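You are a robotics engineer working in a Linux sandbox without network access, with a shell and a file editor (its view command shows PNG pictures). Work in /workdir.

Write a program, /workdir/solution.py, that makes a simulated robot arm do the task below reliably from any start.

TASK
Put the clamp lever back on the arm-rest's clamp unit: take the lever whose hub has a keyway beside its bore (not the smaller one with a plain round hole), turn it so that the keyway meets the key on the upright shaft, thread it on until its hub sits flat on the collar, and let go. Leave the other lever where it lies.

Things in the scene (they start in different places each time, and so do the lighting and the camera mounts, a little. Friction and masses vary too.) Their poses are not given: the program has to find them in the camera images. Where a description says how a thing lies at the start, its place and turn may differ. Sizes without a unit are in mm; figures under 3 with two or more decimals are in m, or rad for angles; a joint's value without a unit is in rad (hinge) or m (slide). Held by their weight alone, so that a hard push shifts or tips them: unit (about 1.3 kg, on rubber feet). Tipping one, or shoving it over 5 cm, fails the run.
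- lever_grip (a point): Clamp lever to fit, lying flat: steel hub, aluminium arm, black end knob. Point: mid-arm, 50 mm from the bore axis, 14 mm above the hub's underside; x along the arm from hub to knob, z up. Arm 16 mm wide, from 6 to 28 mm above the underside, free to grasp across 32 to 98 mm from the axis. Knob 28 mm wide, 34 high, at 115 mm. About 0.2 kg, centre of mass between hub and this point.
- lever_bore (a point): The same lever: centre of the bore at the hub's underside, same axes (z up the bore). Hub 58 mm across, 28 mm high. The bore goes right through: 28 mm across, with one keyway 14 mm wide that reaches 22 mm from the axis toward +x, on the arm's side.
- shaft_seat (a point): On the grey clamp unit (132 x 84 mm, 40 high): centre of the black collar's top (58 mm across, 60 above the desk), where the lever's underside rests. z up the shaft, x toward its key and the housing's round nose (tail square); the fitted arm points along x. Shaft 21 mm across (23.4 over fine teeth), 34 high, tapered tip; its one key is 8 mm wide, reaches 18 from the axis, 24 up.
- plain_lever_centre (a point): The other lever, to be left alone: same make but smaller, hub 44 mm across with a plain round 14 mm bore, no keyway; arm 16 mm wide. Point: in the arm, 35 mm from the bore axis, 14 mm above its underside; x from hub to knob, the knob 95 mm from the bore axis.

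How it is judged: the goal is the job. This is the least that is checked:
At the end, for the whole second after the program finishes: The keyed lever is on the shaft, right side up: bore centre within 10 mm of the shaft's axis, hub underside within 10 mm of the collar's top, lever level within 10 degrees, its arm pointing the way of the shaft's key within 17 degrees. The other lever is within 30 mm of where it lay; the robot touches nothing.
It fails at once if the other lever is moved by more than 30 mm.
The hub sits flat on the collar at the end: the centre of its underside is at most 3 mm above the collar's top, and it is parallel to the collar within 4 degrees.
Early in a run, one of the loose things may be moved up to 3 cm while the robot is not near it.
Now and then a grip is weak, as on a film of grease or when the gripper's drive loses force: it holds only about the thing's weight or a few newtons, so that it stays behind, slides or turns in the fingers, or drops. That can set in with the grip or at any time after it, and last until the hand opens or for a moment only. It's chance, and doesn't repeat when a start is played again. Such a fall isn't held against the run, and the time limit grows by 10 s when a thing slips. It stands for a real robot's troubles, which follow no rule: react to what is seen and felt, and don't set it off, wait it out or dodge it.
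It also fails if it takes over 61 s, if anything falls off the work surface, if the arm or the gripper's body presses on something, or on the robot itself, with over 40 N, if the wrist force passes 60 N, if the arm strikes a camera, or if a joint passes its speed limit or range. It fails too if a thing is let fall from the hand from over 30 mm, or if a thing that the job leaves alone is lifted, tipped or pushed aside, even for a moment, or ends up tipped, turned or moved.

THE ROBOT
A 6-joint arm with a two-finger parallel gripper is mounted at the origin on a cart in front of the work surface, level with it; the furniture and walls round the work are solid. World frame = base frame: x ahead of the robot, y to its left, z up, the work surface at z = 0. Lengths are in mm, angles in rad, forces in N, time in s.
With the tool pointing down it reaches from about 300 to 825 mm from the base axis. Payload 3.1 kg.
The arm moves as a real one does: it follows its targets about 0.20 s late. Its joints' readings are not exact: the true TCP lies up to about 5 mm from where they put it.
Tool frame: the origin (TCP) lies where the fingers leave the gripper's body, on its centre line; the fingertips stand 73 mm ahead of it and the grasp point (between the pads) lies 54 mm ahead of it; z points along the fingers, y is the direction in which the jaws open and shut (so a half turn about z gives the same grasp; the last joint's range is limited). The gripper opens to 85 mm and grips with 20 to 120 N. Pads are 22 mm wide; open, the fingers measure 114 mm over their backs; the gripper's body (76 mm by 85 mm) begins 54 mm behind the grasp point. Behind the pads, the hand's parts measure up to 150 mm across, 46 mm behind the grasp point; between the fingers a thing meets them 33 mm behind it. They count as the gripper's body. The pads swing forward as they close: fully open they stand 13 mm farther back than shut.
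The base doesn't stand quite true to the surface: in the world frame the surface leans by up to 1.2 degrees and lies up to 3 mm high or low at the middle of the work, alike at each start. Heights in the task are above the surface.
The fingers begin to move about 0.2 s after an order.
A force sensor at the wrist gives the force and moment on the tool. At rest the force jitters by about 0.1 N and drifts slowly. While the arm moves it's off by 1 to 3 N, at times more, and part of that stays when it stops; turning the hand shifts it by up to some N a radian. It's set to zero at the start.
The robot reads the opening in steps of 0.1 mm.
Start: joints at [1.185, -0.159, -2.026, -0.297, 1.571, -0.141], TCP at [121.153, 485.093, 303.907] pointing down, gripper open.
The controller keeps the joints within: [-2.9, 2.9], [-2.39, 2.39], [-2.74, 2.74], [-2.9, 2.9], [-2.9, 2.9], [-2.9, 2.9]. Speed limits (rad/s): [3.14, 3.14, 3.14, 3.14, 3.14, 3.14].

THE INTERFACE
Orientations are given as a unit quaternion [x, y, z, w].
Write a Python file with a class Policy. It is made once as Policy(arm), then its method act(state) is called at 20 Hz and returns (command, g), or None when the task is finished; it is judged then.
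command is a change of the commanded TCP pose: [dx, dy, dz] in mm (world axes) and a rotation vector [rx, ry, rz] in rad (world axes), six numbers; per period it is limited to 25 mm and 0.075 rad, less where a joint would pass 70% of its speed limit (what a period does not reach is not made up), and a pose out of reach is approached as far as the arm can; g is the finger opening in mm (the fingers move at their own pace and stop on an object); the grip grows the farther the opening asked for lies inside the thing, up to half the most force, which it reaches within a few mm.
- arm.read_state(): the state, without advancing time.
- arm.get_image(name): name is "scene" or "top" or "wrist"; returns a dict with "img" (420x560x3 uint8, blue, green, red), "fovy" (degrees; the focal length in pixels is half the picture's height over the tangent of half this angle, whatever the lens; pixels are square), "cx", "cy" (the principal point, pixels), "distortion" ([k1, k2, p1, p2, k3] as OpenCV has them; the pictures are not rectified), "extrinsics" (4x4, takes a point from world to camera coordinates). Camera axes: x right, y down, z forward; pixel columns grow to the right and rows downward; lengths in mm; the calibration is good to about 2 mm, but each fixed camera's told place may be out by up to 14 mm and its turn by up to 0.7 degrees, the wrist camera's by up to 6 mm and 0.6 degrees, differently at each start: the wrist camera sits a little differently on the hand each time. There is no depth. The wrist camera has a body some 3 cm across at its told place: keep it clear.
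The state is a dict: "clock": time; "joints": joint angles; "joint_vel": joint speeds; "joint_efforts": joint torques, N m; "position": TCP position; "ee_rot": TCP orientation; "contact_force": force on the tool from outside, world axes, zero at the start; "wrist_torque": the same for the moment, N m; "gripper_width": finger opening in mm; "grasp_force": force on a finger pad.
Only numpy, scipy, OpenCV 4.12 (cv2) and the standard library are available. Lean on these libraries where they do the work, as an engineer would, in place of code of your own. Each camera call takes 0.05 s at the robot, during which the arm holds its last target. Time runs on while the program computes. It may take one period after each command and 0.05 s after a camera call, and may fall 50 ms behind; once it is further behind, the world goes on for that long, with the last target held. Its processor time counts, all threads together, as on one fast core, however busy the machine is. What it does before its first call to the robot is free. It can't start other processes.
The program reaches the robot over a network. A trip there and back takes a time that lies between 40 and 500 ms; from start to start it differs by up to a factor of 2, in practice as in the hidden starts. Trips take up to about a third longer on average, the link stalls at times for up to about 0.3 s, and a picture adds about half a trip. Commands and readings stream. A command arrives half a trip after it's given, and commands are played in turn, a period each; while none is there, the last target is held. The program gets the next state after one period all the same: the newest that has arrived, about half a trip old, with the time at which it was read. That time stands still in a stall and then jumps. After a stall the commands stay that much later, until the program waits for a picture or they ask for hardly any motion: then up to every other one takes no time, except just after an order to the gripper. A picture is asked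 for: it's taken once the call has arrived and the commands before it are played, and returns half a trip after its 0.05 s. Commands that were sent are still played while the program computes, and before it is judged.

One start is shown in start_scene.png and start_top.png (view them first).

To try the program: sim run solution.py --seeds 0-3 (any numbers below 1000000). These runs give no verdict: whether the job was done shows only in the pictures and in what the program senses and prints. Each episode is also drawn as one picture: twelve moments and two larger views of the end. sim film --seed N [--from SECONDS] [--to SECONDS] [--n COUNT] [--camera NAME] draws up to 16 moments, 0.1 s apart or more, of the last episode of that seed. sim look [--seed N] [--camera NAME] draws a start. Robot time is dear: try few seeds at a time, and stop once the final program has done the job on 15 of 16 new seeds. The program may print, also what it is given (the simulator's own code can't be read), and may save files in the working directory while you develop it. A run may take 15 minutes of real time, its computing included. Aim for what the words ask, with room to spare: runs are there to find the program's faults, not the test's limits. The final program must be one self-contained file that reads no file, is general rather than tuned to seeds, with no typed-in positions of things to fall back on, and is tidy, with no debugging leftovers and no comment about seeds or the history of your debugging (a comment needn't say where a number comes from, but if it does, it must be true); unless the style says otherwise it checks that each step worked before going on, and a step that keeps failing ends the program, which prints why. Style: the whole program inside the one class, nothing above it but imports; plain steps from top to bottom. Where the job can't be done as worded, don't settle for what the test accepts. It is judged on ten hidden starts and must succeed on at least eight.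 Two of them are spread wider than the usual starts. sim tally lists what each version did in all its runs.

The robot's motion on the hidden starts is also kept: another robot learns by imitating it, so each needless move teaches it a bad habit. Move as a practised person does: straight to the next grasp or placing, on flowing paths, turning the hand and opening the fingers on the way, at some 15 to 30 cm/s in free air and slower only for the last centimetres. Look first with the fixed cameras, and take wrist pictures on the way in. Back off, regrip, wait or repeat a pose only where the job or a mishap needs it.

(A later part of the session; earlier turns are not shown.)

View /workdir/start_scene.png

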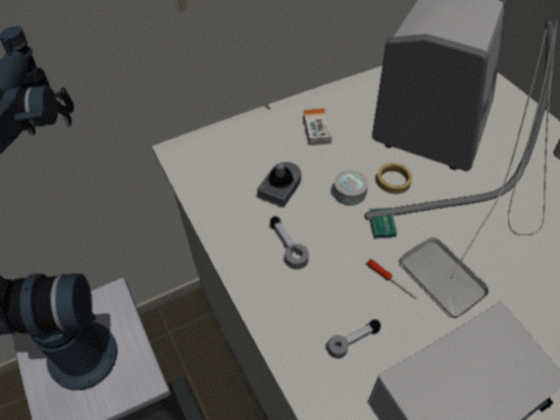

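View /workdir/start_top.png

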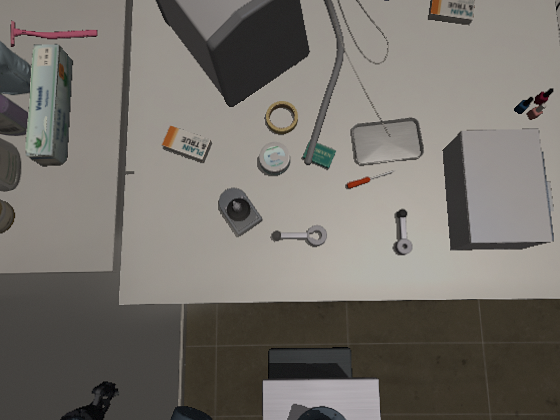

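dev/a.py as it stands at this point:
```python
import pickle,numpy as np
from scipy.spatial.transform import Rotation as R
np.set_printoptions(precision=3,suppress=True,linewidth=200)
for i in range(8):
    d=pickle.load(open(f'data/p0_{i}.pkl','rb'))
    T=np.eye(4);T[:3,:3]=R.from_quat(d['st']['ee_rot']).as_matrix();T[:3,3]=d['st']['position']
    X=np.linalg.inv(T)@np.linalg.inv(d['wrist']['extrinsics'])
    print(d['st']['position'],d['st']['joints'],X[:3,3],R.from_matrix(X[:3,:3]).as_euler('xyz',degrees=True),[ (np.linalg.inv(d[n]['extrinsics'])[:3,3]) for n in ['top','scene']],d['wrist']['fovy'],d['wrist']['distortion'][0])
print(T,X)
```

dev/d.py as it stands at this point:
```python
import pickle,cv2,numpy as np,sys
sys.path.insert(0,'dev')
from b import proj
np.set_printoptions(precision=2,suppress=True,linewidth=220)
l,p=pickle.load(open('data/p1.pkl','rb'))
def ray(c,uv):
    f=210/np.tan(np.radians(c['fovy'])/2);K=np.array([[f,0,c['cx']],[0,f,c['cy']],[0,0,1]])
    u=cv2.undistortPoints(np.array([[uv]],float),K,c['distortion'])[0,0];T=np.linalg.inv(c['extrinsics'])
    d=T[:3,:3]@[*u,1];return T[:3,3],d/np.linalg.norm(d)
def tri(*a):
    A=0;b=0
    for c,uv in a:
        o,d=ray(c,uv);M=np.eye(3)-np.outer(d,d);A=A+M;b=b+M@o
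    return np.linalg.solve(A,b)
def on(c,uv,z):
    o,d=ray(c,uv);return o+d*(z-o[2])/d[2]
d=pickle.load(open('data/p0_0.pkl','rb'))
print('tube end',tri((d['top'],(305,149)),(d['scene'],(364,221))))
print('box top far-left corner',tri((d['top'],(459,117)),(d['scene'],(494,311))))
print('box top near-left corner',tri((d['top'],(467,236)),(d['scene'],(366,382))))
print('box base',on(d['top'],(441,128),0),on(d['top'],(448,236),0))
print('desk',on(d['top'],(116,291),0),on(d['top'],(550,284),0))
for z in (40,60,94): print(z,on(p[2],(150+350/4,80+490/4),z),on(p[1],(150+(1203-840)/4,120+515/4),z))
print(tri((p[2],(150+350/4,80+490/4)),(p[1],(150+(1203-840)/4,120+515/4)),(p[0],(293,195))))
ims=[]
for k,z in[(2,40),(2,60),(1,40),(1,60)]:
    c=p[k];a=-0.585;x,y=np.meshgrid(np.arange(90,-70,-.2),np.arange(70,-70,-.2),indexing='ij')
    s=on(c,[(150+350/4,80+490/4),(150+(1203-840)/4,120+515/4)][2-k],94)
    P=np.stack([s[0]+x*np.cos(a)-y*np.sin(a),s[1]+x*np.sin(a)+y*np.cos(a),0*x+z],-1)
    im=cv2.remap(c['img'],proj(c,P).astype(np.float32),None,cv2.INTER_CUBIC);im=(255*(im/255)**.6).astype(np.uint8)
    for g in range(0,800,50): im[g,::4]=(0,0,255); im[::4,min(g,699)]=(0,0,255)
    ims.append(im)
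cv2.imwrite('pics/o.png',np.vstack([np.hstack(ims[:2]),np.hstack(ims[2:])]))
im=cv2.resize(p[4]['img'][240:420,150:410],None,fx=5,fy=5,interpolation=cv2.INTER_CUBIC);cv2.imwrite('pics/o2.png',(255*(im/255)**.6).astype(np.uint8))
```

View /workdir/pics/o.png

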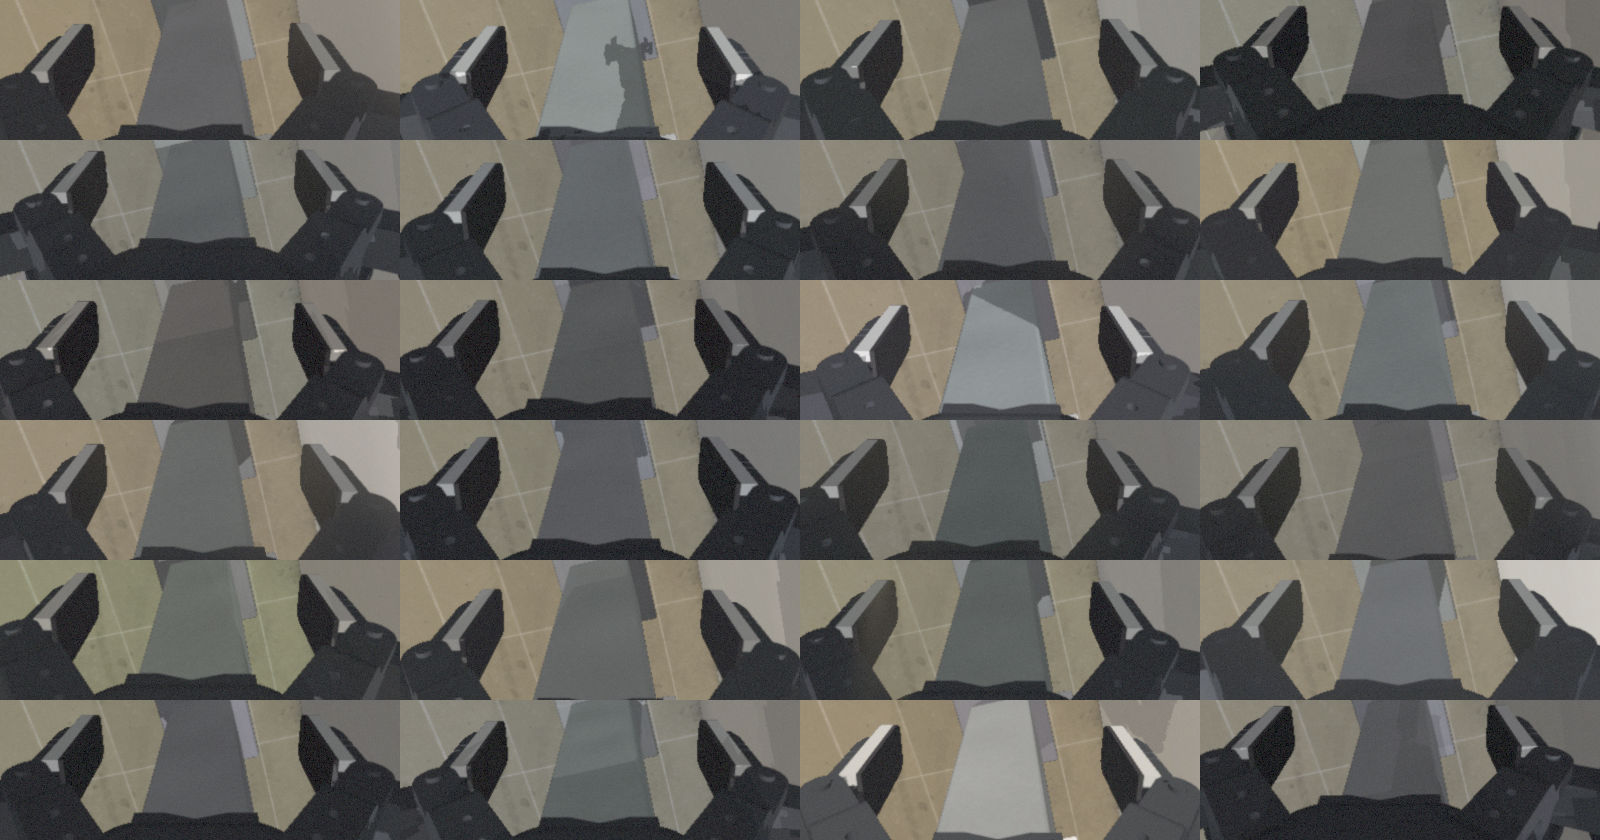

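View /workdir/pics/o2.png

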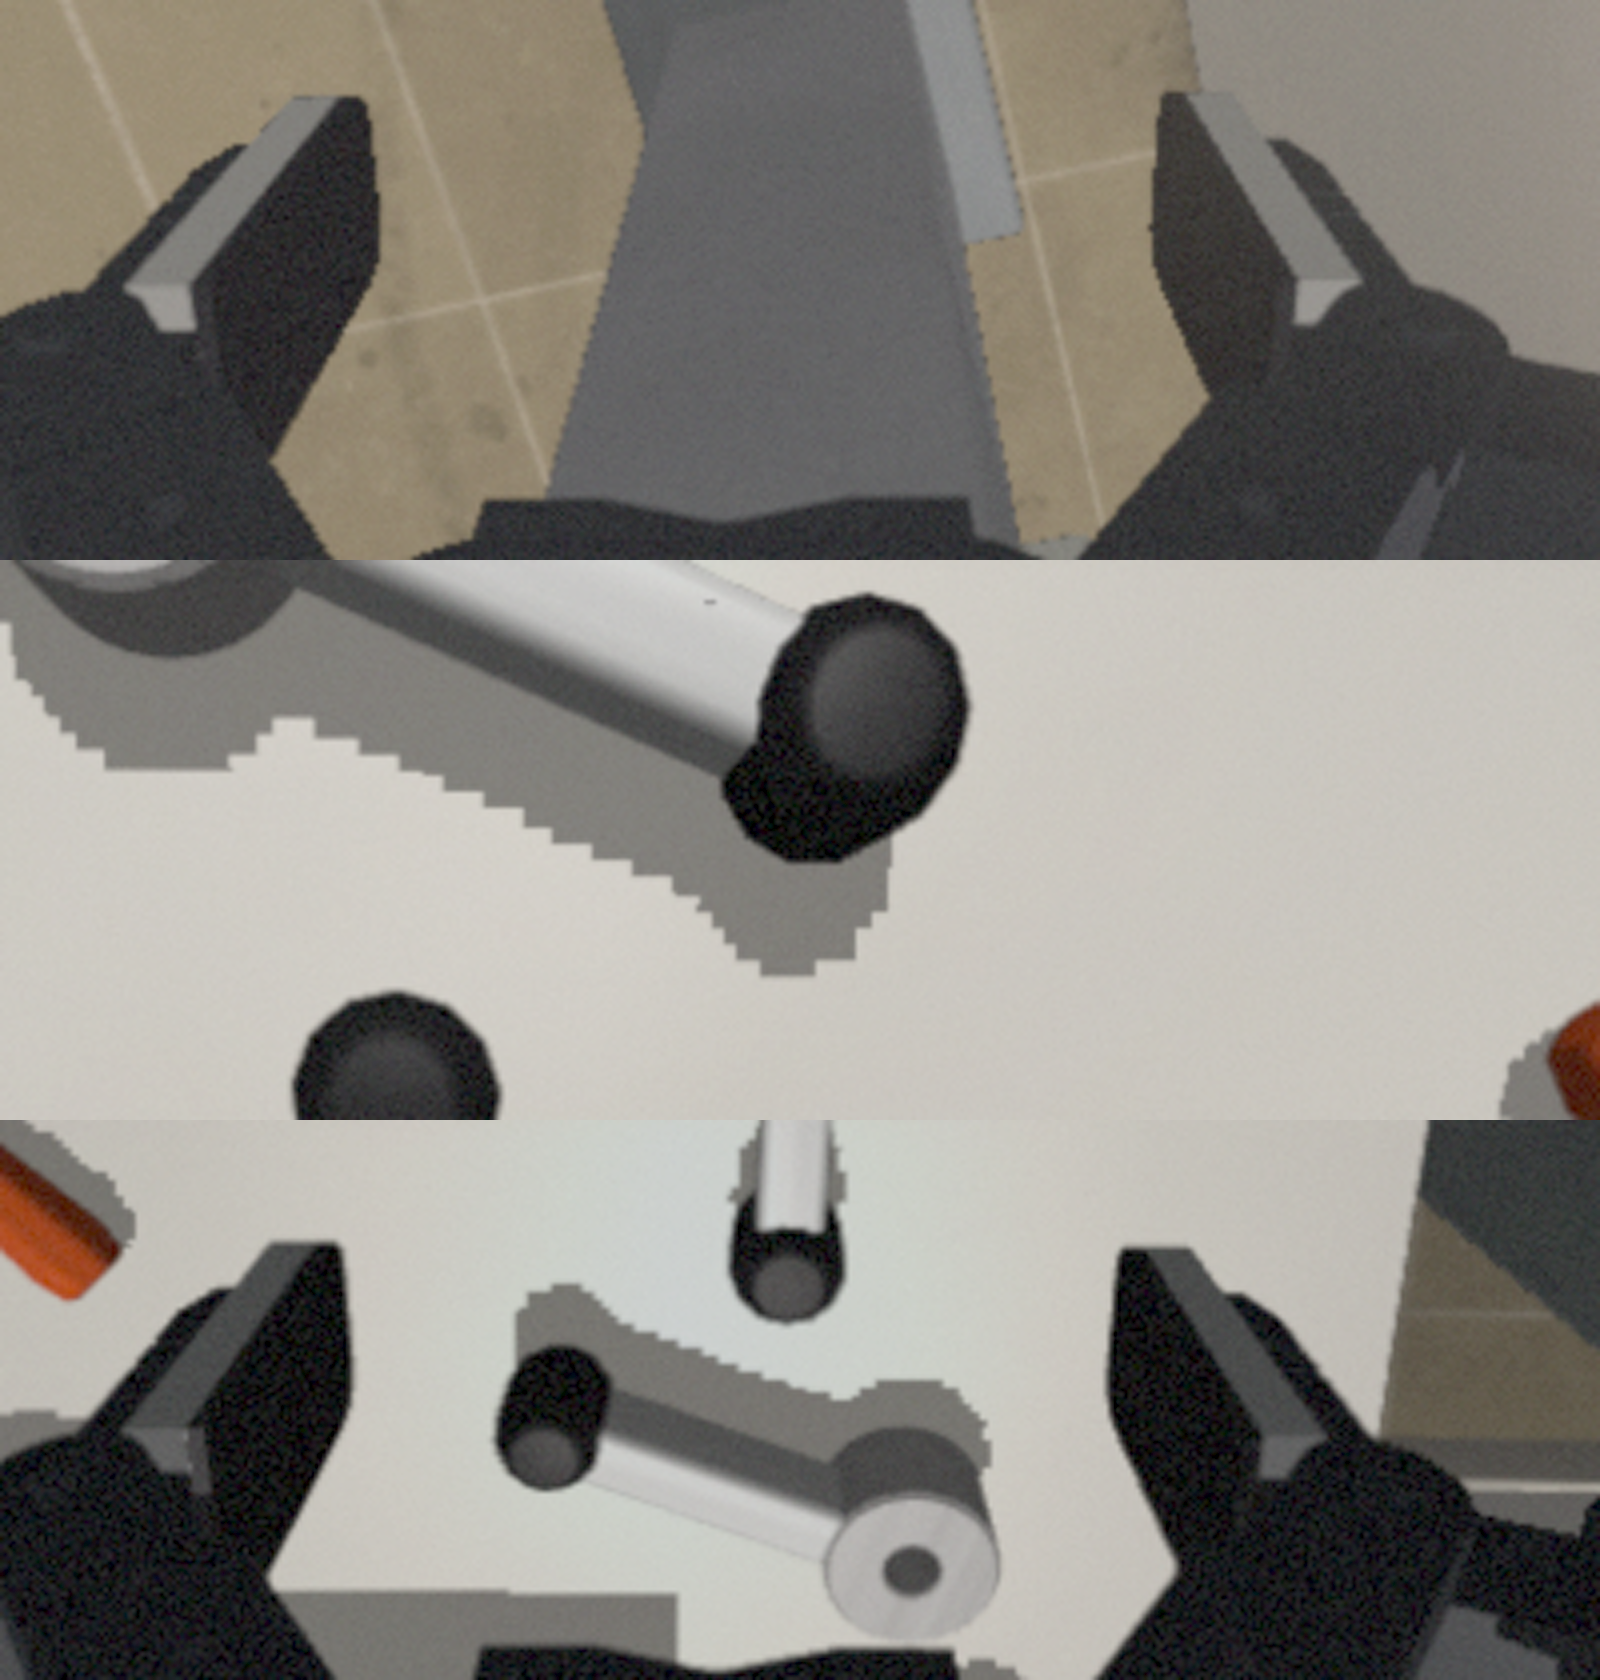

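```bash
cd /workdir; cat > dev/vis.py <<'E'
import cv2
import numpy as np
from scipy.spatial import ConvexHull
from scipy.spatial.transform import Rotation


class Vis:
    # ---- geometry ----
    @staticmethod
    def pose(xyz=(0, 0, 0), rotvec=(0, 0, 0)):
        pose = np.eye(4)
        pose[:3, :3] = cv2.Rodrigues(np.array(rotvec, float))[0]
        pose[:3, 3] = xyz
        return pose

    @staticmethod
    def apply(pose, points):
        return np.asarray(points) @ pose[:3, :3].T + pose[:3, 3]

    @staticmethod
    def between(a, b):
        step = np.linalg.inv(a) @ b
        return np.r_[step[:3, 3], Rotation.from_matrix(step[:3, :3]).as_rotvec()]

    @staticmethod
    def ring(radius, z, x=0.0, first=0.0, last=2 * np.pi, count=25):
        a = np.linspace(first, last, count)
        return np.c_[x + radius * np.cos(a), radius * np.sin(a), np.full(count, z)]

    @staticmethod
    def box(xs, ys, zs):
        return np.array([(x, y, z) for x in xs for y in ys for z in zs], float)

    @staticmethod
    def model(solids, creases):
        return {"solids": solids,
                "faces": [np.unique(ConvexHull(s).equations.round(5), axis=0) for s in solids],
                "creases": np.concatenate([np.stack([c[:-1], c[1:]], 1) for c in map(np.array, creases)])}

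    def project(self, view, points):
        q = self.apply(view["extrinsics"], points)
        u = q[..., :2] / np.maximum(q[..., 2:], 1.0)
        return u * (1 + view["distortion"][0] * (u * u).sum(-1, keepdims=True)) * view["f"] + (view["cx"], view["cy"])

    def prepare(self, view):
        grey = cv2.GaussianBlur(view["img"].astype(np.float32).mean(2), (0, 0), 0.8)
        view = dict(view)
        view["grey"] = grey
        view["slope"] = np.dstack([cv2.Scharr(grey, -1, 1, 0), cv2.Scharr(grey, -1, 0, 1)]) / 32
        view["f"] = grey.shape[0] / 2 / np.tan(np.radians(view["fovy"]) / 2)
        view["free"] = np.pad(np.ones(np.subtract(grey.shape, 8), np.uint8), 4)
        return view

    def edges(self, view, model, pose):
        eye = np.linalg.inv(view["extrinsics"] @ pose)[:3, 3]
        lines = [model["creases"]]
        for solid in model["solids"]:
            pixels = self.project(view, self.apply(pose, solid)).astype(np.float32)
            rim = solid[cv2.convexHull(pixels, returnPoints=False)[:, 0]]
            lines.append(np.stack([rim, np.roll(rim, -1, 0)], 1))
        lines = np.concatenate(lines)
        along = lines[:, 1] - lines[:, 0]
        ends = np.cumsum(np.linalg.norm(along, axis=1))
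        at = np.interp(np.arange(1.0, ends[-1], 2.0), np.r_[0, ends], np.arange(len(lines) + 1))
        index = at.astype(int)
        points = lines[index, 0] + along[index] * (at - index)[:, None]
        along = along[index] / np.linalg.norm(along[index], axis=1, keepdims=True)
        shown = np.ones(len(points), bool)
        for faces in model["faces"]:
            outside = points @ faces[:, :3].T + faces[:, 3] + 0.3
            rate = (eye - points) @ faces[:, :3].T
            cross = -outside / np.where(rate == 0, 1e-9, rate)
            shown &= np.where(rate < 0, cross, 0).max(1) > np.where(rate >= 0, cross, 1).min(1)
        return points[shown], along[shown]

    def match(self, view, model, pose, reach):
        points, along = self.edges(view, model, pose)
        total = len(points)
        pixels = self.project(view, self.apply(pose, points))
        col, row = np.clip(pixels.round().astype(int), 0, np.subtract(view["free"].shape[::-1], 1)).T
        free = view["free"][row, col] > 0
        points, along, pixels = points[free], along[free], pixels[free]
        if len(points) < 20:
            return None
        tangent = self.project(view, self.apply(pose, points + 0.1 * along)) - pixels
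        tangent /= np.linalg.norm(tangent, axis=1, keepdims=True)
        normal = tangent[:, ::-1] * (1, -1)
        steps = np.arange(-reach - 1, reach + 1.1, 1.0)
        probes = (pixels[:, None] + steps[:, None] * normal[:, None]).astype(np.float32)
        slope = cv2.remap(view["slope"], probes, None, cv2.INTER_CUBIC)
        across = np.abs(np.einsum("nsk,nk->ns", slope, normal))
        askew = np.abs(np.einsum("nsk,nk->ns", slope, tangent))[:, 1:-1]
        before, here, after = across[:, :-2], across[:, 1:-1], across[:, 2:]
        strength = np.maximum(here - 2 * askew - 1, 0) * (here > before) * (here >= after)
        strength = strength / (strength + 3)
        offset = steps[1:-1] + 0.5 * (after - before) / np.maximum(2 * here - before - after, 1e-6)
        best = (strength * np.exp(-(steps[1:-1] / reach) ** 2)).argmax(1)[:, None]
        offset, strength = (np.take_along_axis(a, best, 1)[:, 0] for a in (offset, strength))
        return points, normal, pixels + np.where(strength > 0, offset, 0)[:, None] * normal, strength, len(points) / total

    def fit(self, view, model, pose, spread, reaches=(8, 5, 3, 2, 2), prior=None):
        prior = pose if prior is None else prior
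        stiffness = np.diag(np.array(spread, float) ** -2)
        for reach in reaches:
            found = self.match(view, model, pose, reach)
            if found is None:
                return pose, 0.0, 0.0
            points, normal, targets, strength, seen = found
            for _ in range(3):
                world = self.apply(pose, points)
                pixels = self.project(view, world)
                miss = ((targets - pixels) * normal).sum(1)
                shift = np.stack([((self.project(view, world + axis) - pixels) * normal).sum(1)
                                  for axis in pose[:3, :3].T], 1)
                jacobian = np.c_[shift, np.cross(points, shift)]
                weighted = jacobian.T * (0.5 * strength / (1 + (miss / (0.25 * reach)) ** 2))
                step = np.linalg.solve(weighted @ jacobian + stiffness,
                                       weighted @ miss - stiffness @ self.between(prior, pose))
                pose = pose @ self.pose(step[:3], step[3:])
        return pose, float(np.mean((strength > 0.2) & (np.abs(miss) < 1.0))), seen

    # ---- dev models ----
    def hand_parts(s,p=None):
        p=p or s.HP
        cr=[]
        for g in (1,-1):
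            y=p['y']
            cr.append([(11,g*(y+6),p['tip']),(11,g*(y+.7),p['tip'])])
            cr.append([(9,g*y,p['tip']),(-9,g*y,p['tip'])])
            cr.append([(p['xb'],g*y,p['tip']-3),(p['xb'],g*y,p['tip']-20)])
            cr.append([(11,g*(y+p['cr']),p['tip']-1),(11,g*(y+p['cr']),p['tip']-35)])
            cr.append([(11,g*(y+p['out']),p['tip']-12),(11,g*(y+p['out']),p['tip']-35)])
            cr.append([(p['bx'],g*8,p['bz']),(p['bx'],g*15,p['bz'])])
        return [],[np.array(c,float) for c in cr]
    HP=dict(y=42.7,tip=60,xb=-11,cr=1.3,out=7.5,bx=14,bz=0)
    def lever_parts(s,p=None):
        p=p or s.LP
        hub=np.r_[s.ring(p['hr'],0,count=33),s.ring(p['hr'],p['hz'],count=33)]
        arm=np.r_[s.box((28,104),(-p['aw'],p['aw']),(p['a0'],p['a1'])),s.box((28,104),(-p['at'],p['at']),(6,28))]
        knob=np.concatenate([s.ring(r,z,p['kx'],count=17) for r,z in((p['k0'],0),(p['k1'],p['z1']),(p['k2'],p['z2']),(p['k3'],34))])
        a=np.arcsin(.5)
        bore=np.r_[[(22,7,28)],s.ring(p['br'],28,0,a,2*np.pi-a),[(22,-7,28),(22,7,28)]]
        return [hub,arm,knob],[s.ring(p['hr'],p['hz'],count=33),bore]
    LP=dict(hr=29,hz=28,aw=8,a0=8,a1=26,at=6,kx=115,k0=12.5,k1=14,z1=20,k2=13,z2=28,k3=8.5,br=14)
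    def unit_parts(s,p=None):
        p=p or s.UP
        def outl(z,d=0): return np.r_[[(p['tail']+d,-p['w']+d,z)],s.ring(p['w']-d,z,p['nose']-p['w'],-np.pi/2,np.pi/2,17),[(p['tail']+d,p['w']-d,z),(p['tail']+d,-p['w']+d,z)]]
        housing=np.r_[outl(p['hz']),outl(p['hb'])]
        boss=np.r_[s.ring(p['b0'],p['bz0']),s.ring(p['b1'],p['bz1'])]
        collar=np.r_[s.ring(p['cr'],-6),s.ring(p['cr'],0)]
        shaft=np.r_[s.ring(p['sr'],0),s.ring(p['sr'],p['sz']),s.ring(p['tr'],34)]
        key=s.box((10,18),(-4,4),(0,24))
        return [housing,boss,collar,shaft,key],[outl(p['hz']),s.ring(p['cr'],0),s.ring(p['tr'],34),np.array([(11,4,24),(18,4,24),(18,-4,24),(11,-4,24)],float)]
    UP=dict(tail=-58,nose=74,w=42,hz=-21,hb=-56,b0=34,bz0=-19,b1=33,bz1=-8,cr=29,sr=11,sz=27,tr=6.5)

    def draw(s,view,model,pose,scale=3,im=None,col=(0,255,0)):
        if im is None: im=cv2.resize((255*(view['img']/255)**.7).astype(np.uint8),None,fx=scale,fy=scale,interpolation=cv2.INTER_CUBIC)
        f=s.match(view,model,pose,2)
        if f is None: return im
        px=s.project(view,s.apply(pose,f[0]))
        for q,t,w in zip(px,f[2],f[3]):
            ok=w>.2 and np.linalg.norm(q-t)<1
            cv2.circle(im,tuple(((q+.5)*scale-.5).round().astype(int)),1,col if ok else (0,0,255),-1)
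        return im
E
cat > dev/ba.py <<'E'
import numpy as np,cv2
from scipy.optimize import least_squares
from scipy.sparse import lil_matrix
def bundle(V,parts,P,names,obs,spread,psig=2.,rounds=3,reach=2):
    """obs: list of [view,pose,prior]; refines the model's sizes and the poses"""
    P=dict(P);P0=dict(P)
    def flat(P):
        so,cr=parts(P);return np.concatenate(so+cr)
    for r in range(rounds):
        so,cr=parts(P);m=V.model(so,cr);vs=flat(P)
        offs=np.cumsum([0]+[len(a) for a in so+cr])
        D=np.stack([flat({**P,n:P[n]+1})-vs for n in names],-1)
        H=np.zeros((len(names),)*2);g=np.zeros(len(names));qs=[]
        for o in obs:
            view=o[0]
            o[1],q,seen=V.fit(view,m,o[1],spread,(3,2,2),prior=o[2]);pose=o[1];qs.append(q)
            idx=[]
            for k,s in enumerate(so):
                h=cv2.convexHull(V.project(view,V.apply(pose,s)).astype(np.float32),returnPoints=False)[:,0]+offs[k];idx+=list(zip(h,np.roll(h,-1)))
            for k,c in enumerate(cr): idx+=[(offs[len(so)+k]+i,offs[len(so)+k]+i+1) for i in range(len(c)-1)]
            idx=np.array(idx);a=vs[idx[:,0]];b=vs[idx[:,1]]
            pts,n,tg,w,_=V.match(view,m,pose,reach)
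            t=np.clip(((pts[:,None]-a)*(b-a)).sum(-1)/(((b-a)**2).sum(-1)+1e-9),0,1)
            k=np.linalg.norm(pts[:,None]-a-t[...,None]*(b-a),axis=-1).argmin(1);t=t[np.arange(len(k)),k][:,None,None]
            Dp=D[idx[k,0]]*(1-t)+D[idx[k,1]]*t
            W=V.apply(pose,pts);px=V.project(view,W);miss=((tg-px)*n).sum(1)
            sh=np.stack([((V.project(view,W+ax)-px)*n).sum(1) for ax in pose[:3,:3].T],1)
            J=np.c_[sh,np.cross(pts,sh)];K=np.einsum('ni,nik->nk',sh,Dp);w=.5*w/(1+(miss/.8)**2)
            S=np.diag(np.array(spread,float)**-2);A=J.T*w@J+S;B=J.T*w@K;gj=J.T*w@miss-S@V.between(o[2],pose)
            H+=K.T*w@K-B.T@np.linalg.solve(A,B);g+=K.T*w@miss-B.T@np.linalg.solve(A,gj)
        x=np.array([P[n]-P0[n] for n in names])
        H+=np.eye(len(names))/psig**2
        d=np.linalg.solve(H,g-x/psig**2)
        for n,e in zip(names,d):P[n]=round(float(P[n]+e),2)
    print('q',np.round(qs,2));print(P);print('sd',dict(zip(names,np.sqrt(np.diag(np.linalg.inv(H))).round(2).tolist())))
    return P
E
cat > dev/hand.py <<'E'
import pickle,sys;sys.path.insert(0,'dev')
from vis import *;from ba import *
np.set_printoptions(precision=2,suppress=True,linewidth=200)
V=Vis();obs=[];m=V.model(*V.hand_parts());sp=[3,3,3,.006,.006,.006]
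for i in range(24):
    d=pickle.load(open(f'data/p0_{i}.pkl','rb'));v=V.prepare(d['wrist'])
    T=V.pose(d['st']['position'],Rotation.from_quat(d['st']['ee_rot']).as_rotvec())
    r=[V.fit(v,m,T@V.pose((x,y,0)),sp,(6,4,3,2),prior=T) for x in(-4,0,4) for y in(-4,0,4)]
    b=max(r,key=lambda a:a[1]);obs.append([v,b[0],T])
P=bundle(V,V.hand_parts,V.HP,['tip','xb','cr','out','bz','bx'],obs,sp,rounds=8,reach=3,psig=4)
e=np.array([V.between(o[2],o[1])*[1,1,1,57,57,57] for o in obs]);print(e,e.mean(0),e.std(0))
m=V.model(*V.hand_parts(P))
im=[V.draw(o[0],m,o[1],2)[490:800,200:930] for o in obs[:8]]
cv2.imwrite('pics/o.png',np.vstack([np.hstack(im[2*r:2*r+2]) for r in range(4)]))
E
python3 dev/hand.py
```

View /workdir/pics/o.png

```text
q [0.89 0.9  0.89 0.89 0.87 0.89 0.94 0.88 0.9  0.88 0.9  0.92 0.92 0.9  0.9  0.9  0.91 0.92 0.91 0.88 0.88 0.9  0.89 0.9 ]
{'y': 42.7, 'tip': 57.98, 'xb': -9.28, 'cr': 2.75, 'out': 7.95, 'bx': 14.94, 'bz': 0.77}
sd {'tip': 0.61, 'xb': 0.12, 'cr': 0.08, 'out': 0.09, 'bz': 3.12, 'bx': 2.59}
[[-3.83 -3.6   0.09  0.02 -0.05 -0.06]
 [-5.96  0.97  1.67 -0.19 -0.08  0.09]
 [-1.    0.77 -1.36  0.12 -0.08 -0.07]
 [ 2.77  1.74  3.35 -0.06 -0.    0.04]
 [-0.29  0.64  5.44  0.08 -0.03 -0.12]
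 [-1.55  2.43 -3.03  0.13 -0.06 -0.13]
 [-1.61  2.78 -0.41 -0.04  0.03 -0.01]
 [-5.04 -3.25  3.75  0.07 -0.05 -0.07]
 [-2.88 -2.01 -0.14 -0.21 -0.05  0.15]
 [-1.52 -1.26 -0.39 -0.04 -0.08 -0.09]
 [-6.24  1.79  2.88 -0.24 -0.1   0.06]
 [-1.73  3.25 -1.42 -0.16  0.02  0.05]
 [-4.13  1.97  0.01  0.09 -0.01 -0.03]
 [ 0.58  0.07 -2.58  0.08 -0.03 -0.02]
 [-0.28 -5.01 -2.58  0.03 -0.1   0.01]
 [-4.57 -0.8  -1.92 -0.14 -0.05  0.07]
 [ 2.15 -0.93 -2.56 -0.23 -0.02  0.15]
 [-4.9   1.19 -2.95 -0.05 -0.05  0.09]
 [-3.1  -2.89  1.29 -0.13  0.03  0.15]
 [-1.04  0.81 -1.24  0.09 -0.1  -0.05]
 [ 0.42  0.37 -0.32 -0.16 -0.01  0.02]
 [-3.81  1.21  2.84  0.    0.   -0.1 ]
 [-2.64  0.76 -3.71 -0.17 -0.12  0.08]
 [ 3.05 -4.04  2.86  0.05  0.04 -0.05]] [-1.97 -0.13 -0.02 -0.04 -0.04  0.01] [2.56 2.24 2.46 0.12 0.04 0.08]
```

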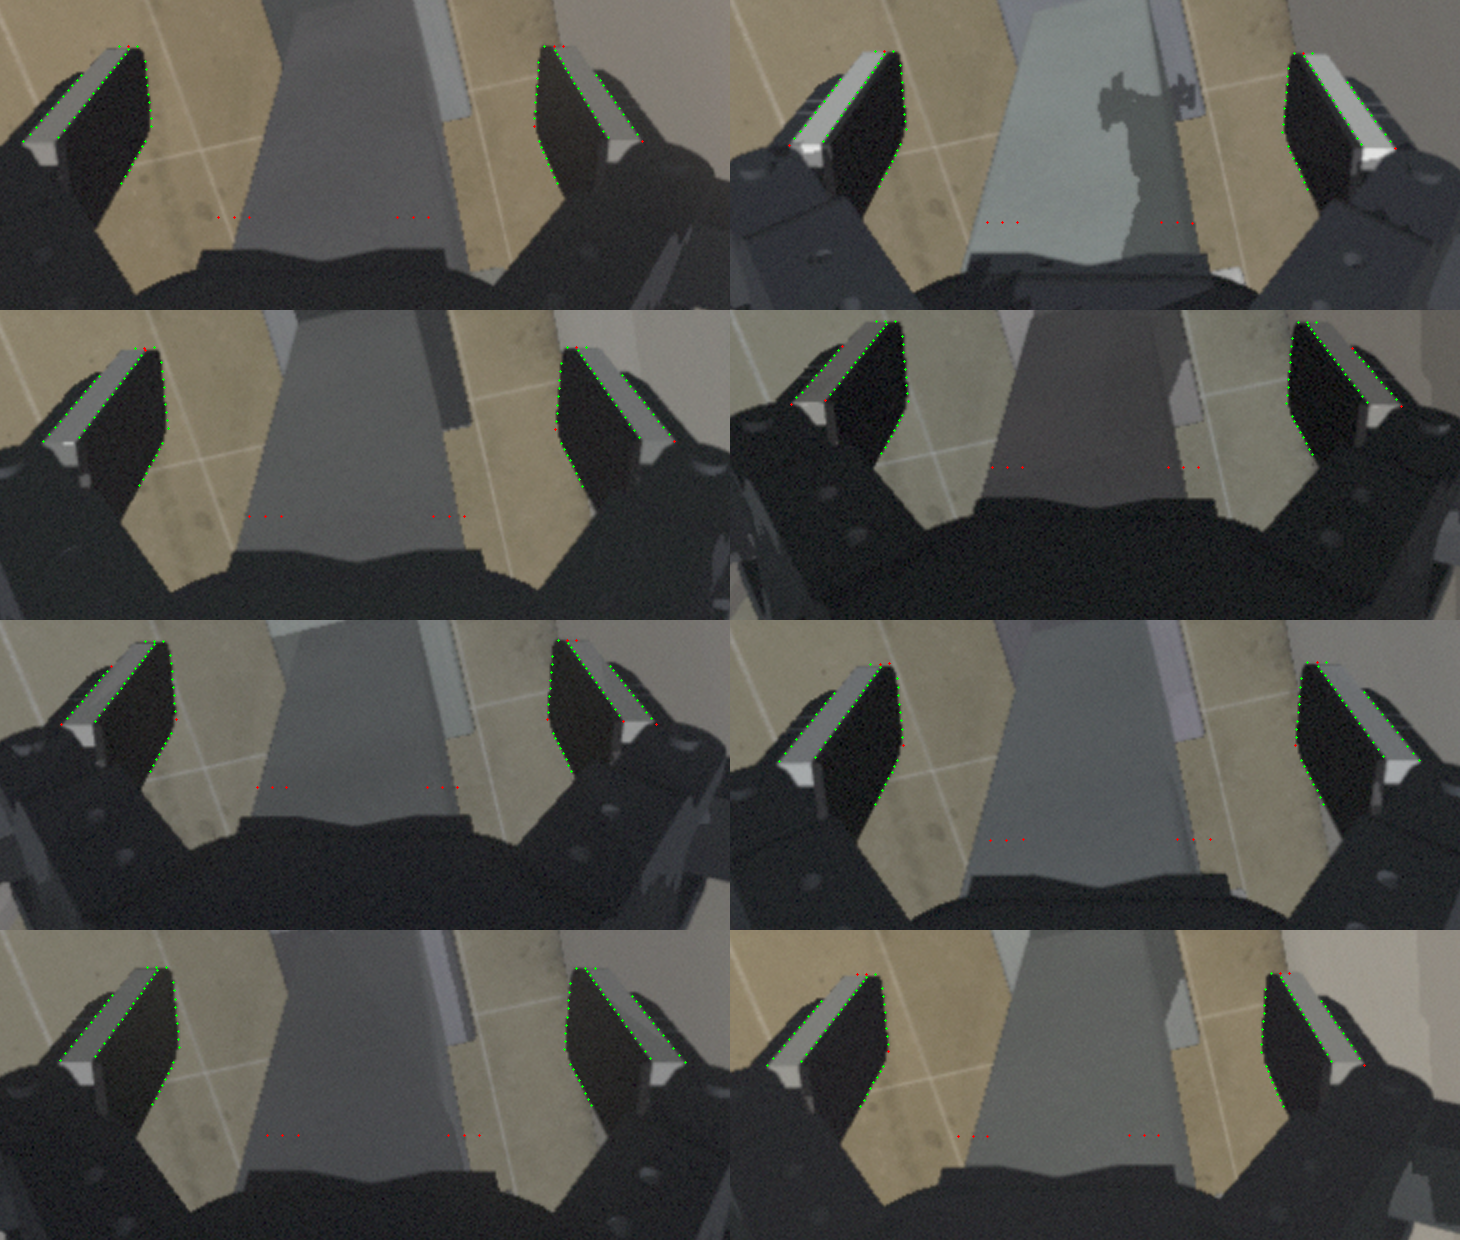

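```bash
cd /workdir; python3 - <<'E'
s=open('dev/vis.py').read()
a=s.index("            cr.append([(11,g*(y+6)");b=s.index("        return [],[np.array(c,float)")
s=s[:a]+"""            x=p['x']
            cr.append([(x,g*(y+6),p['tip']),(x,g*(y+1.5),p['tip'])])
            cr.append([(8,g*y,p['tip2']),(-8,g*y,p['tip2'])])
            cr.append([(-x,g*y,55),(-x,g*y,40)])
            cr.append([(x,g*(y+p['cr']),56),(x,g*(y+p['cr']),26)])
            cr.append([(x,g*(y+p['out']),46),(x,g*(y+p['out']),26)])
            cr.append([(p['bx'],g*9,p['bz']),(p['bx'],g*17,p['bz'])])
"""+s[b:]
s=s.replace("HP=dict(y=42.7,tip=60,xb=-11,cr=1.3,out=7.5,bx=14,bz=0)","HP=dict(y=42.7,tip=58,tip2=58,x=10.2,cr=2.7,out=7.9,bx=8.5,bz=0)")
open('dev/vis.py','w').write(s)
E
sed -i "s/\['tip','xb','cr','out','bz','bx'\]/['tip','tip2','x','cr','out','bz','bx']/" dev/hand.py; python3 dev/hand.py
cat > dev/obj.py <<'E'
import pickle,sys;sys.path.insert(0,'dev')
from vis import *;from ba import *
np.set_printoptions(precision=2,suppress=True,linewidth=200)
V=Vis();l,p=pickle.load(open('data/p1.pkl','rb'))
vs=[V.prepare(d) for d in p]
for v in vs: v['free'][262:]=0
sp=[30,30,15,.02,.02,.2]
ims=[]
for parts,P,T,ks,names in[(V.unit_parts,V.UP,V.pose((467,324,46),(0,0,-.585)),[0,1,2],['tail','nose','hz','hb','b0','bz0','b1','bz1','sr','sz','tr']),(V.lever_parts,V.LP,V.pose((510,-199,-5),(0,0,1.54)),[3,4,5,6,7,8],['aw','a1','k0','k1','z1','k2','z2','k3','br','hr'])]:
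    m=V.model(*parts());obs=[]
    for k in ks:
        r=[V.fit(vs[k],m,T@V.pose((x,y,0)),sp,(12,8,5,3,2),prior=T) for x in(-8,0,8) for y in(-16,-8,0,8,16)]
        b=max(r,key=lambda a:a[1]);obs.append([vs[k],b[0],T])
    P=bundle(V,parts,P,names,obs,sp,rounds=8,reach=4,psig=3);m=V.model(*parts(P))
    for o in obs:
        print(V.between(np.eye(4),o[1])*[1,1,1,57.3,57.3,57.3]);im=V.draw(o[0],m,o[1],2);ims.append(im[100:640,320:840])
cv2.imwrite('pics/o2.png',np.vstack([np.hstack(ims[3*r:3*r+3]) for r in range(3)]))
E
python3 dev/obj.py
```

View /workdir/pics/o2.png

```text
q [0.91 0.96 0.9  0.9  0.91 0.91 0.95 0.89 0.94 0.94 0.49 0.92 0.96 0.92 0.92 0.94 0.9  0.94 0.92 0.89 0.9  0.91 0.95 0.94]
{'y': 42.7, 'tip': 54.74, 'tip2': 58.02, 'x': 10.89, 'cr': 1.62, 'out': 6.68, 'bx': 10.24, 'bz': -1.48}
sd {'tip': 1.28, 'tip2': 0.6, 'x': 0.27, 'cr': 0.4, 'out': 0.45, 'bz': 1.96, 'bx': 1.64}
[[-2.15 -3.43  0.28  0.12 -0.06 -0.07]
 [-4.27  1.04  1.89 -0.16 -0.09  0.09]
 [ 0.58  0.8  -1.25  0.14 -0.06 -0.08]
 [ 4.31  1.77  3.62 -0.06 -0.02  0.06]
 [ 1.35  0.68  5.82  0.13 -0.08 -0.15]
 [ 0.03  2.42 -3.03  0.13 -0.01 -0.14]
 [-0.04  2.79 -0.58 -0.03  0.11  0.  ]
 [-3.32 -3.1   3.93  0.17 -0.06 -0.11]
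 [-1.27 -1.86 -0.05 -0.13 -0.    0.15]
 [ 0.1  -1.13 -0.05  0.07 -0.09 -0.13]
 [-2.25  3.58 -1.18 -0.03 -0.04 -0.02]
 [-0.17  3.25 -1.63 -0.16  0.11  0.05]
 [-2.48  1.96 -0.    0.09  0.03 -0.06]
 [ 2.12  0.11 -2.51  0.1   0.01 -0.02]
 [ 1.3  -4.82 -2.26  0.14 -0.1  -0.02]
 [-2.91 -0.69 -1.9  -0.09 -0.01  0.08]
 [ 3.63 -0.8  -2.58 -0.16  0.07  0.15]
 [-3.22  1.24 -2.93 -0.04 -0.02  0.11]
 [-1.5  -2.75  0.93 -0.05  0.11  0.13]
 [ 0.57  0.85 -0.96  0.12 -0.11 -0.07]
 [ 1.97  0.46 -0.29 -0.1   0.02  0.01]
 [-2.14  1.26  2.89  0.05  0.02 -0.11]
 [-1.03  0.83 -3.52 -0.14 -0.11  0.09]
 [ 4.58 -3.88  2.96  0.16  0.04 -0.09]] [-0.26  0.02 -0.1   0.01 -0.01 -0.01] [2.39 2.27 2.44 0.12 0.07 0.09]
q [0.31 0.81 0.87]
{'tail': -58.65, 'nose': 72.92, 'w': 42, 'hz': -22.25, 'hb': -55.18, 'b0': 34.46, 'bz0': -19.88, 'b1': 32.25, 'bz1': -9.74, 'cr': 29, 'sr': 11.65, 'sz': 26.52, 'tr': 6.55}
sd {'tail': 0.35, 'nose': 0.27, 'hz': 0.69, 'hb': 2.92, 'b0': 0.15, 'bz0': 0.96, 'b1': 0.62, 'bz1': 2.02, 'sr': 0.19, 'sz': 0.92, 'tr': 0.18}
[458.91 298.41  55.23   0.73  -1.05 -33.92]
[462.63 323.09  48.89  -1.3    0.23 -33.17]
[462.63 322.84  48.53  -1.54   0.35 -33.27]
q [0.81 0.88 0.82 0.8  0.81 0.9 ]
{'hr': 29.11, 'hz': 28, 'aw': 8.3, 'a0': 8, 'a1': 25.13, 'at': 6, 'kx': 115, 'k0': 13.02, 'k1': 14.13, 'z1': 20.56, 'k2': 12.91, 'z2': 27.99, 'k3': 8.5, 'br': 14.43}
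sd {'aw': 0.16, 'a1': 2.13, 'k0': 1.21, 'k1': 0.26, 'z1': 2.45, 'k2': 0.72, 'z2': 2.96, 'k3': 3.0, 'br': 0.14, 'hr': 0.17}
[ 506.92 -186.9    -8.      0.29   -0.54   87.85]
[ 507.45 -188.85   -3.1    -0.15    0.38   88.03]
[ 507.48 -188.9    -3.25   -0.14    0.48   88.02]
[ 511.   -197.84   -3.7    -0.87    0.47   87.79]
[ 510.61 -197.75   -2.13   -0.15    0.09   87.73]
[ 510.42 -197.65   -3.1     0.13    0.03   87.79]
```

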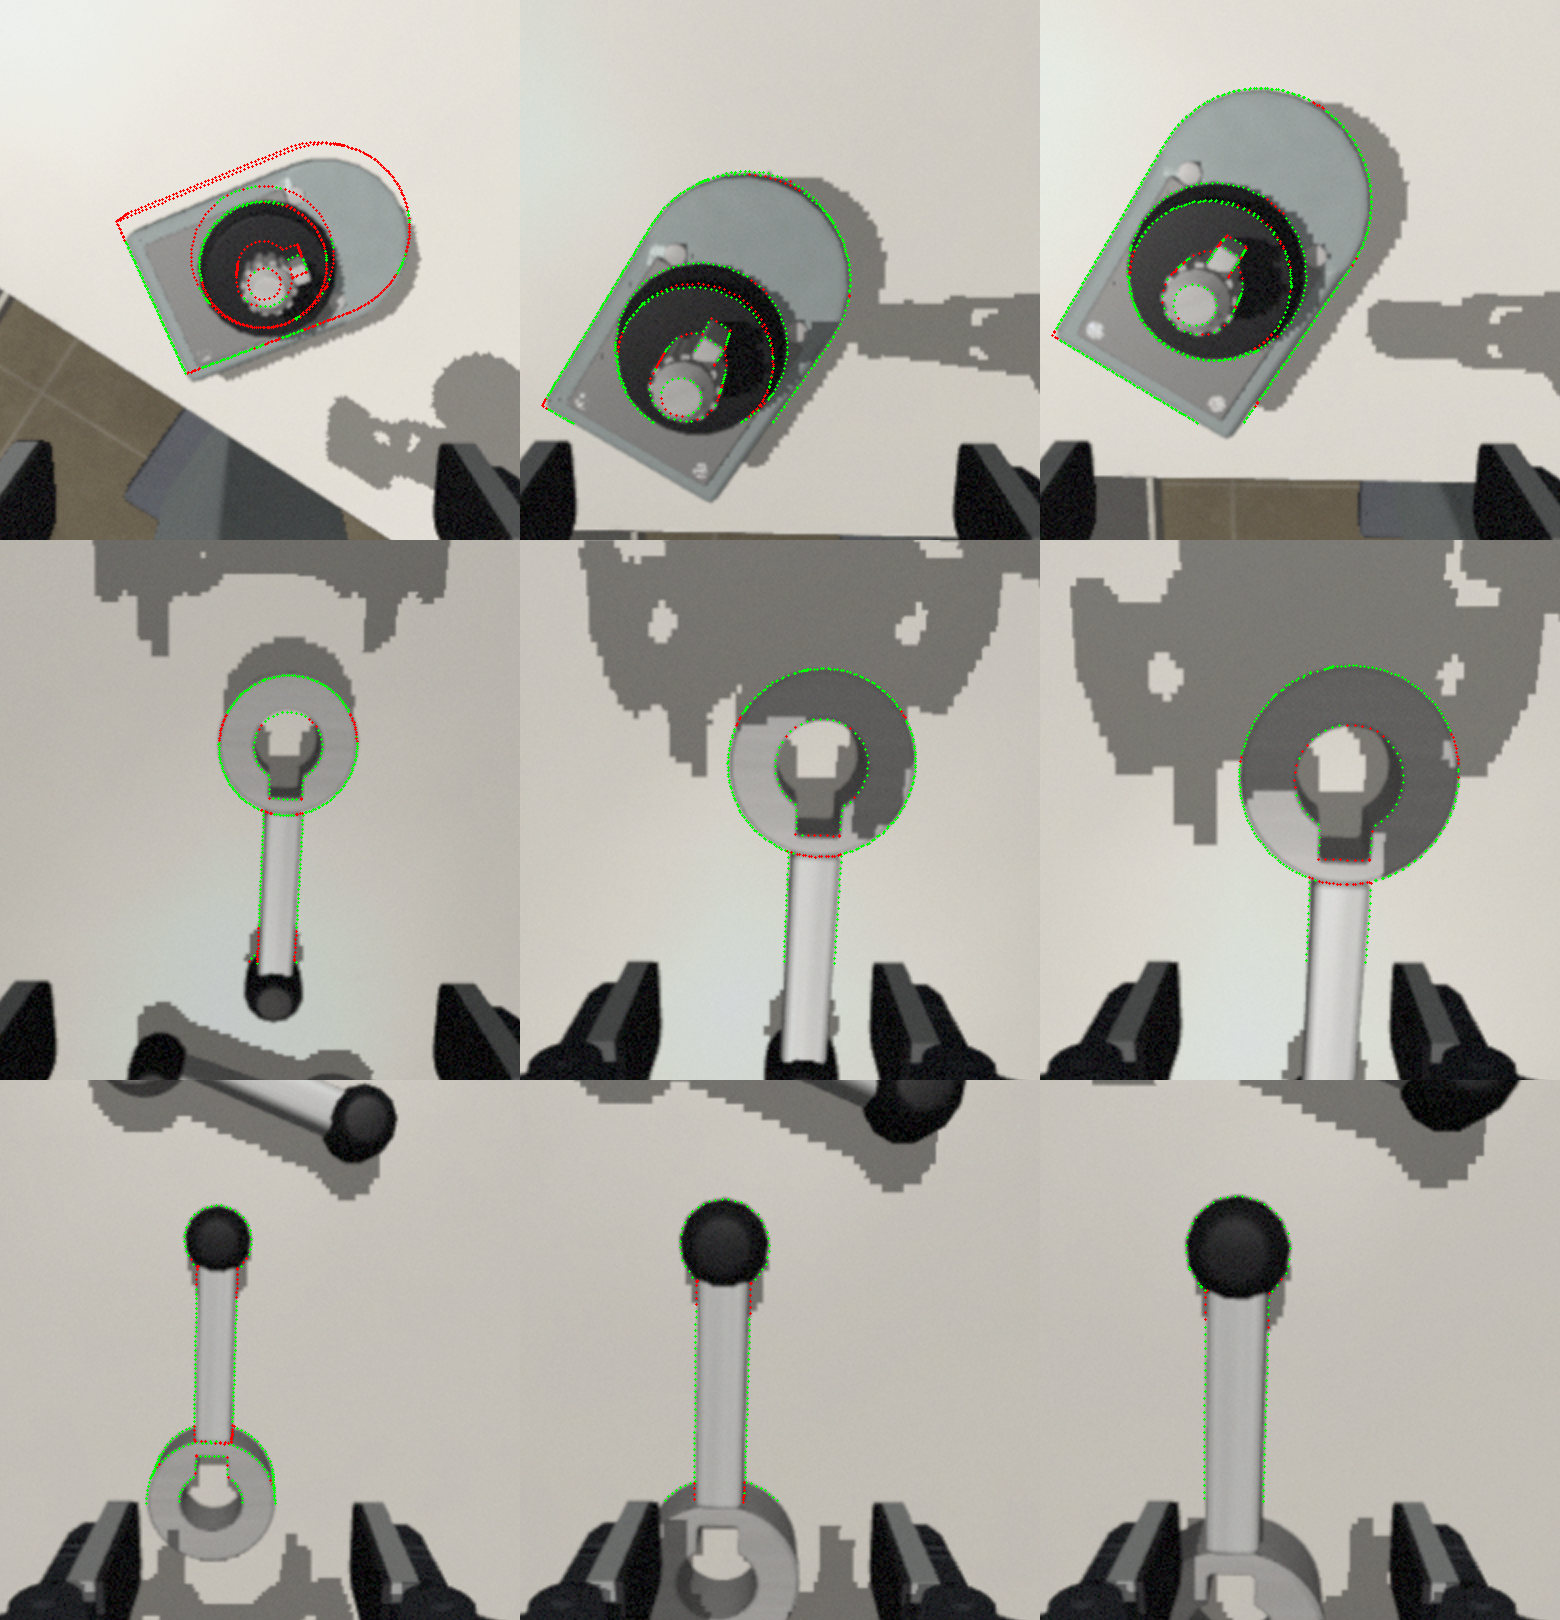

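```bash
cd /workdir; sim film --seed 2 --from 2.4 --to 4.8 --n 12 --camera wrist
```

```text
picture: /workdir/pics/part_0_2.png
```

View /workdir/pics/part_0_2.png

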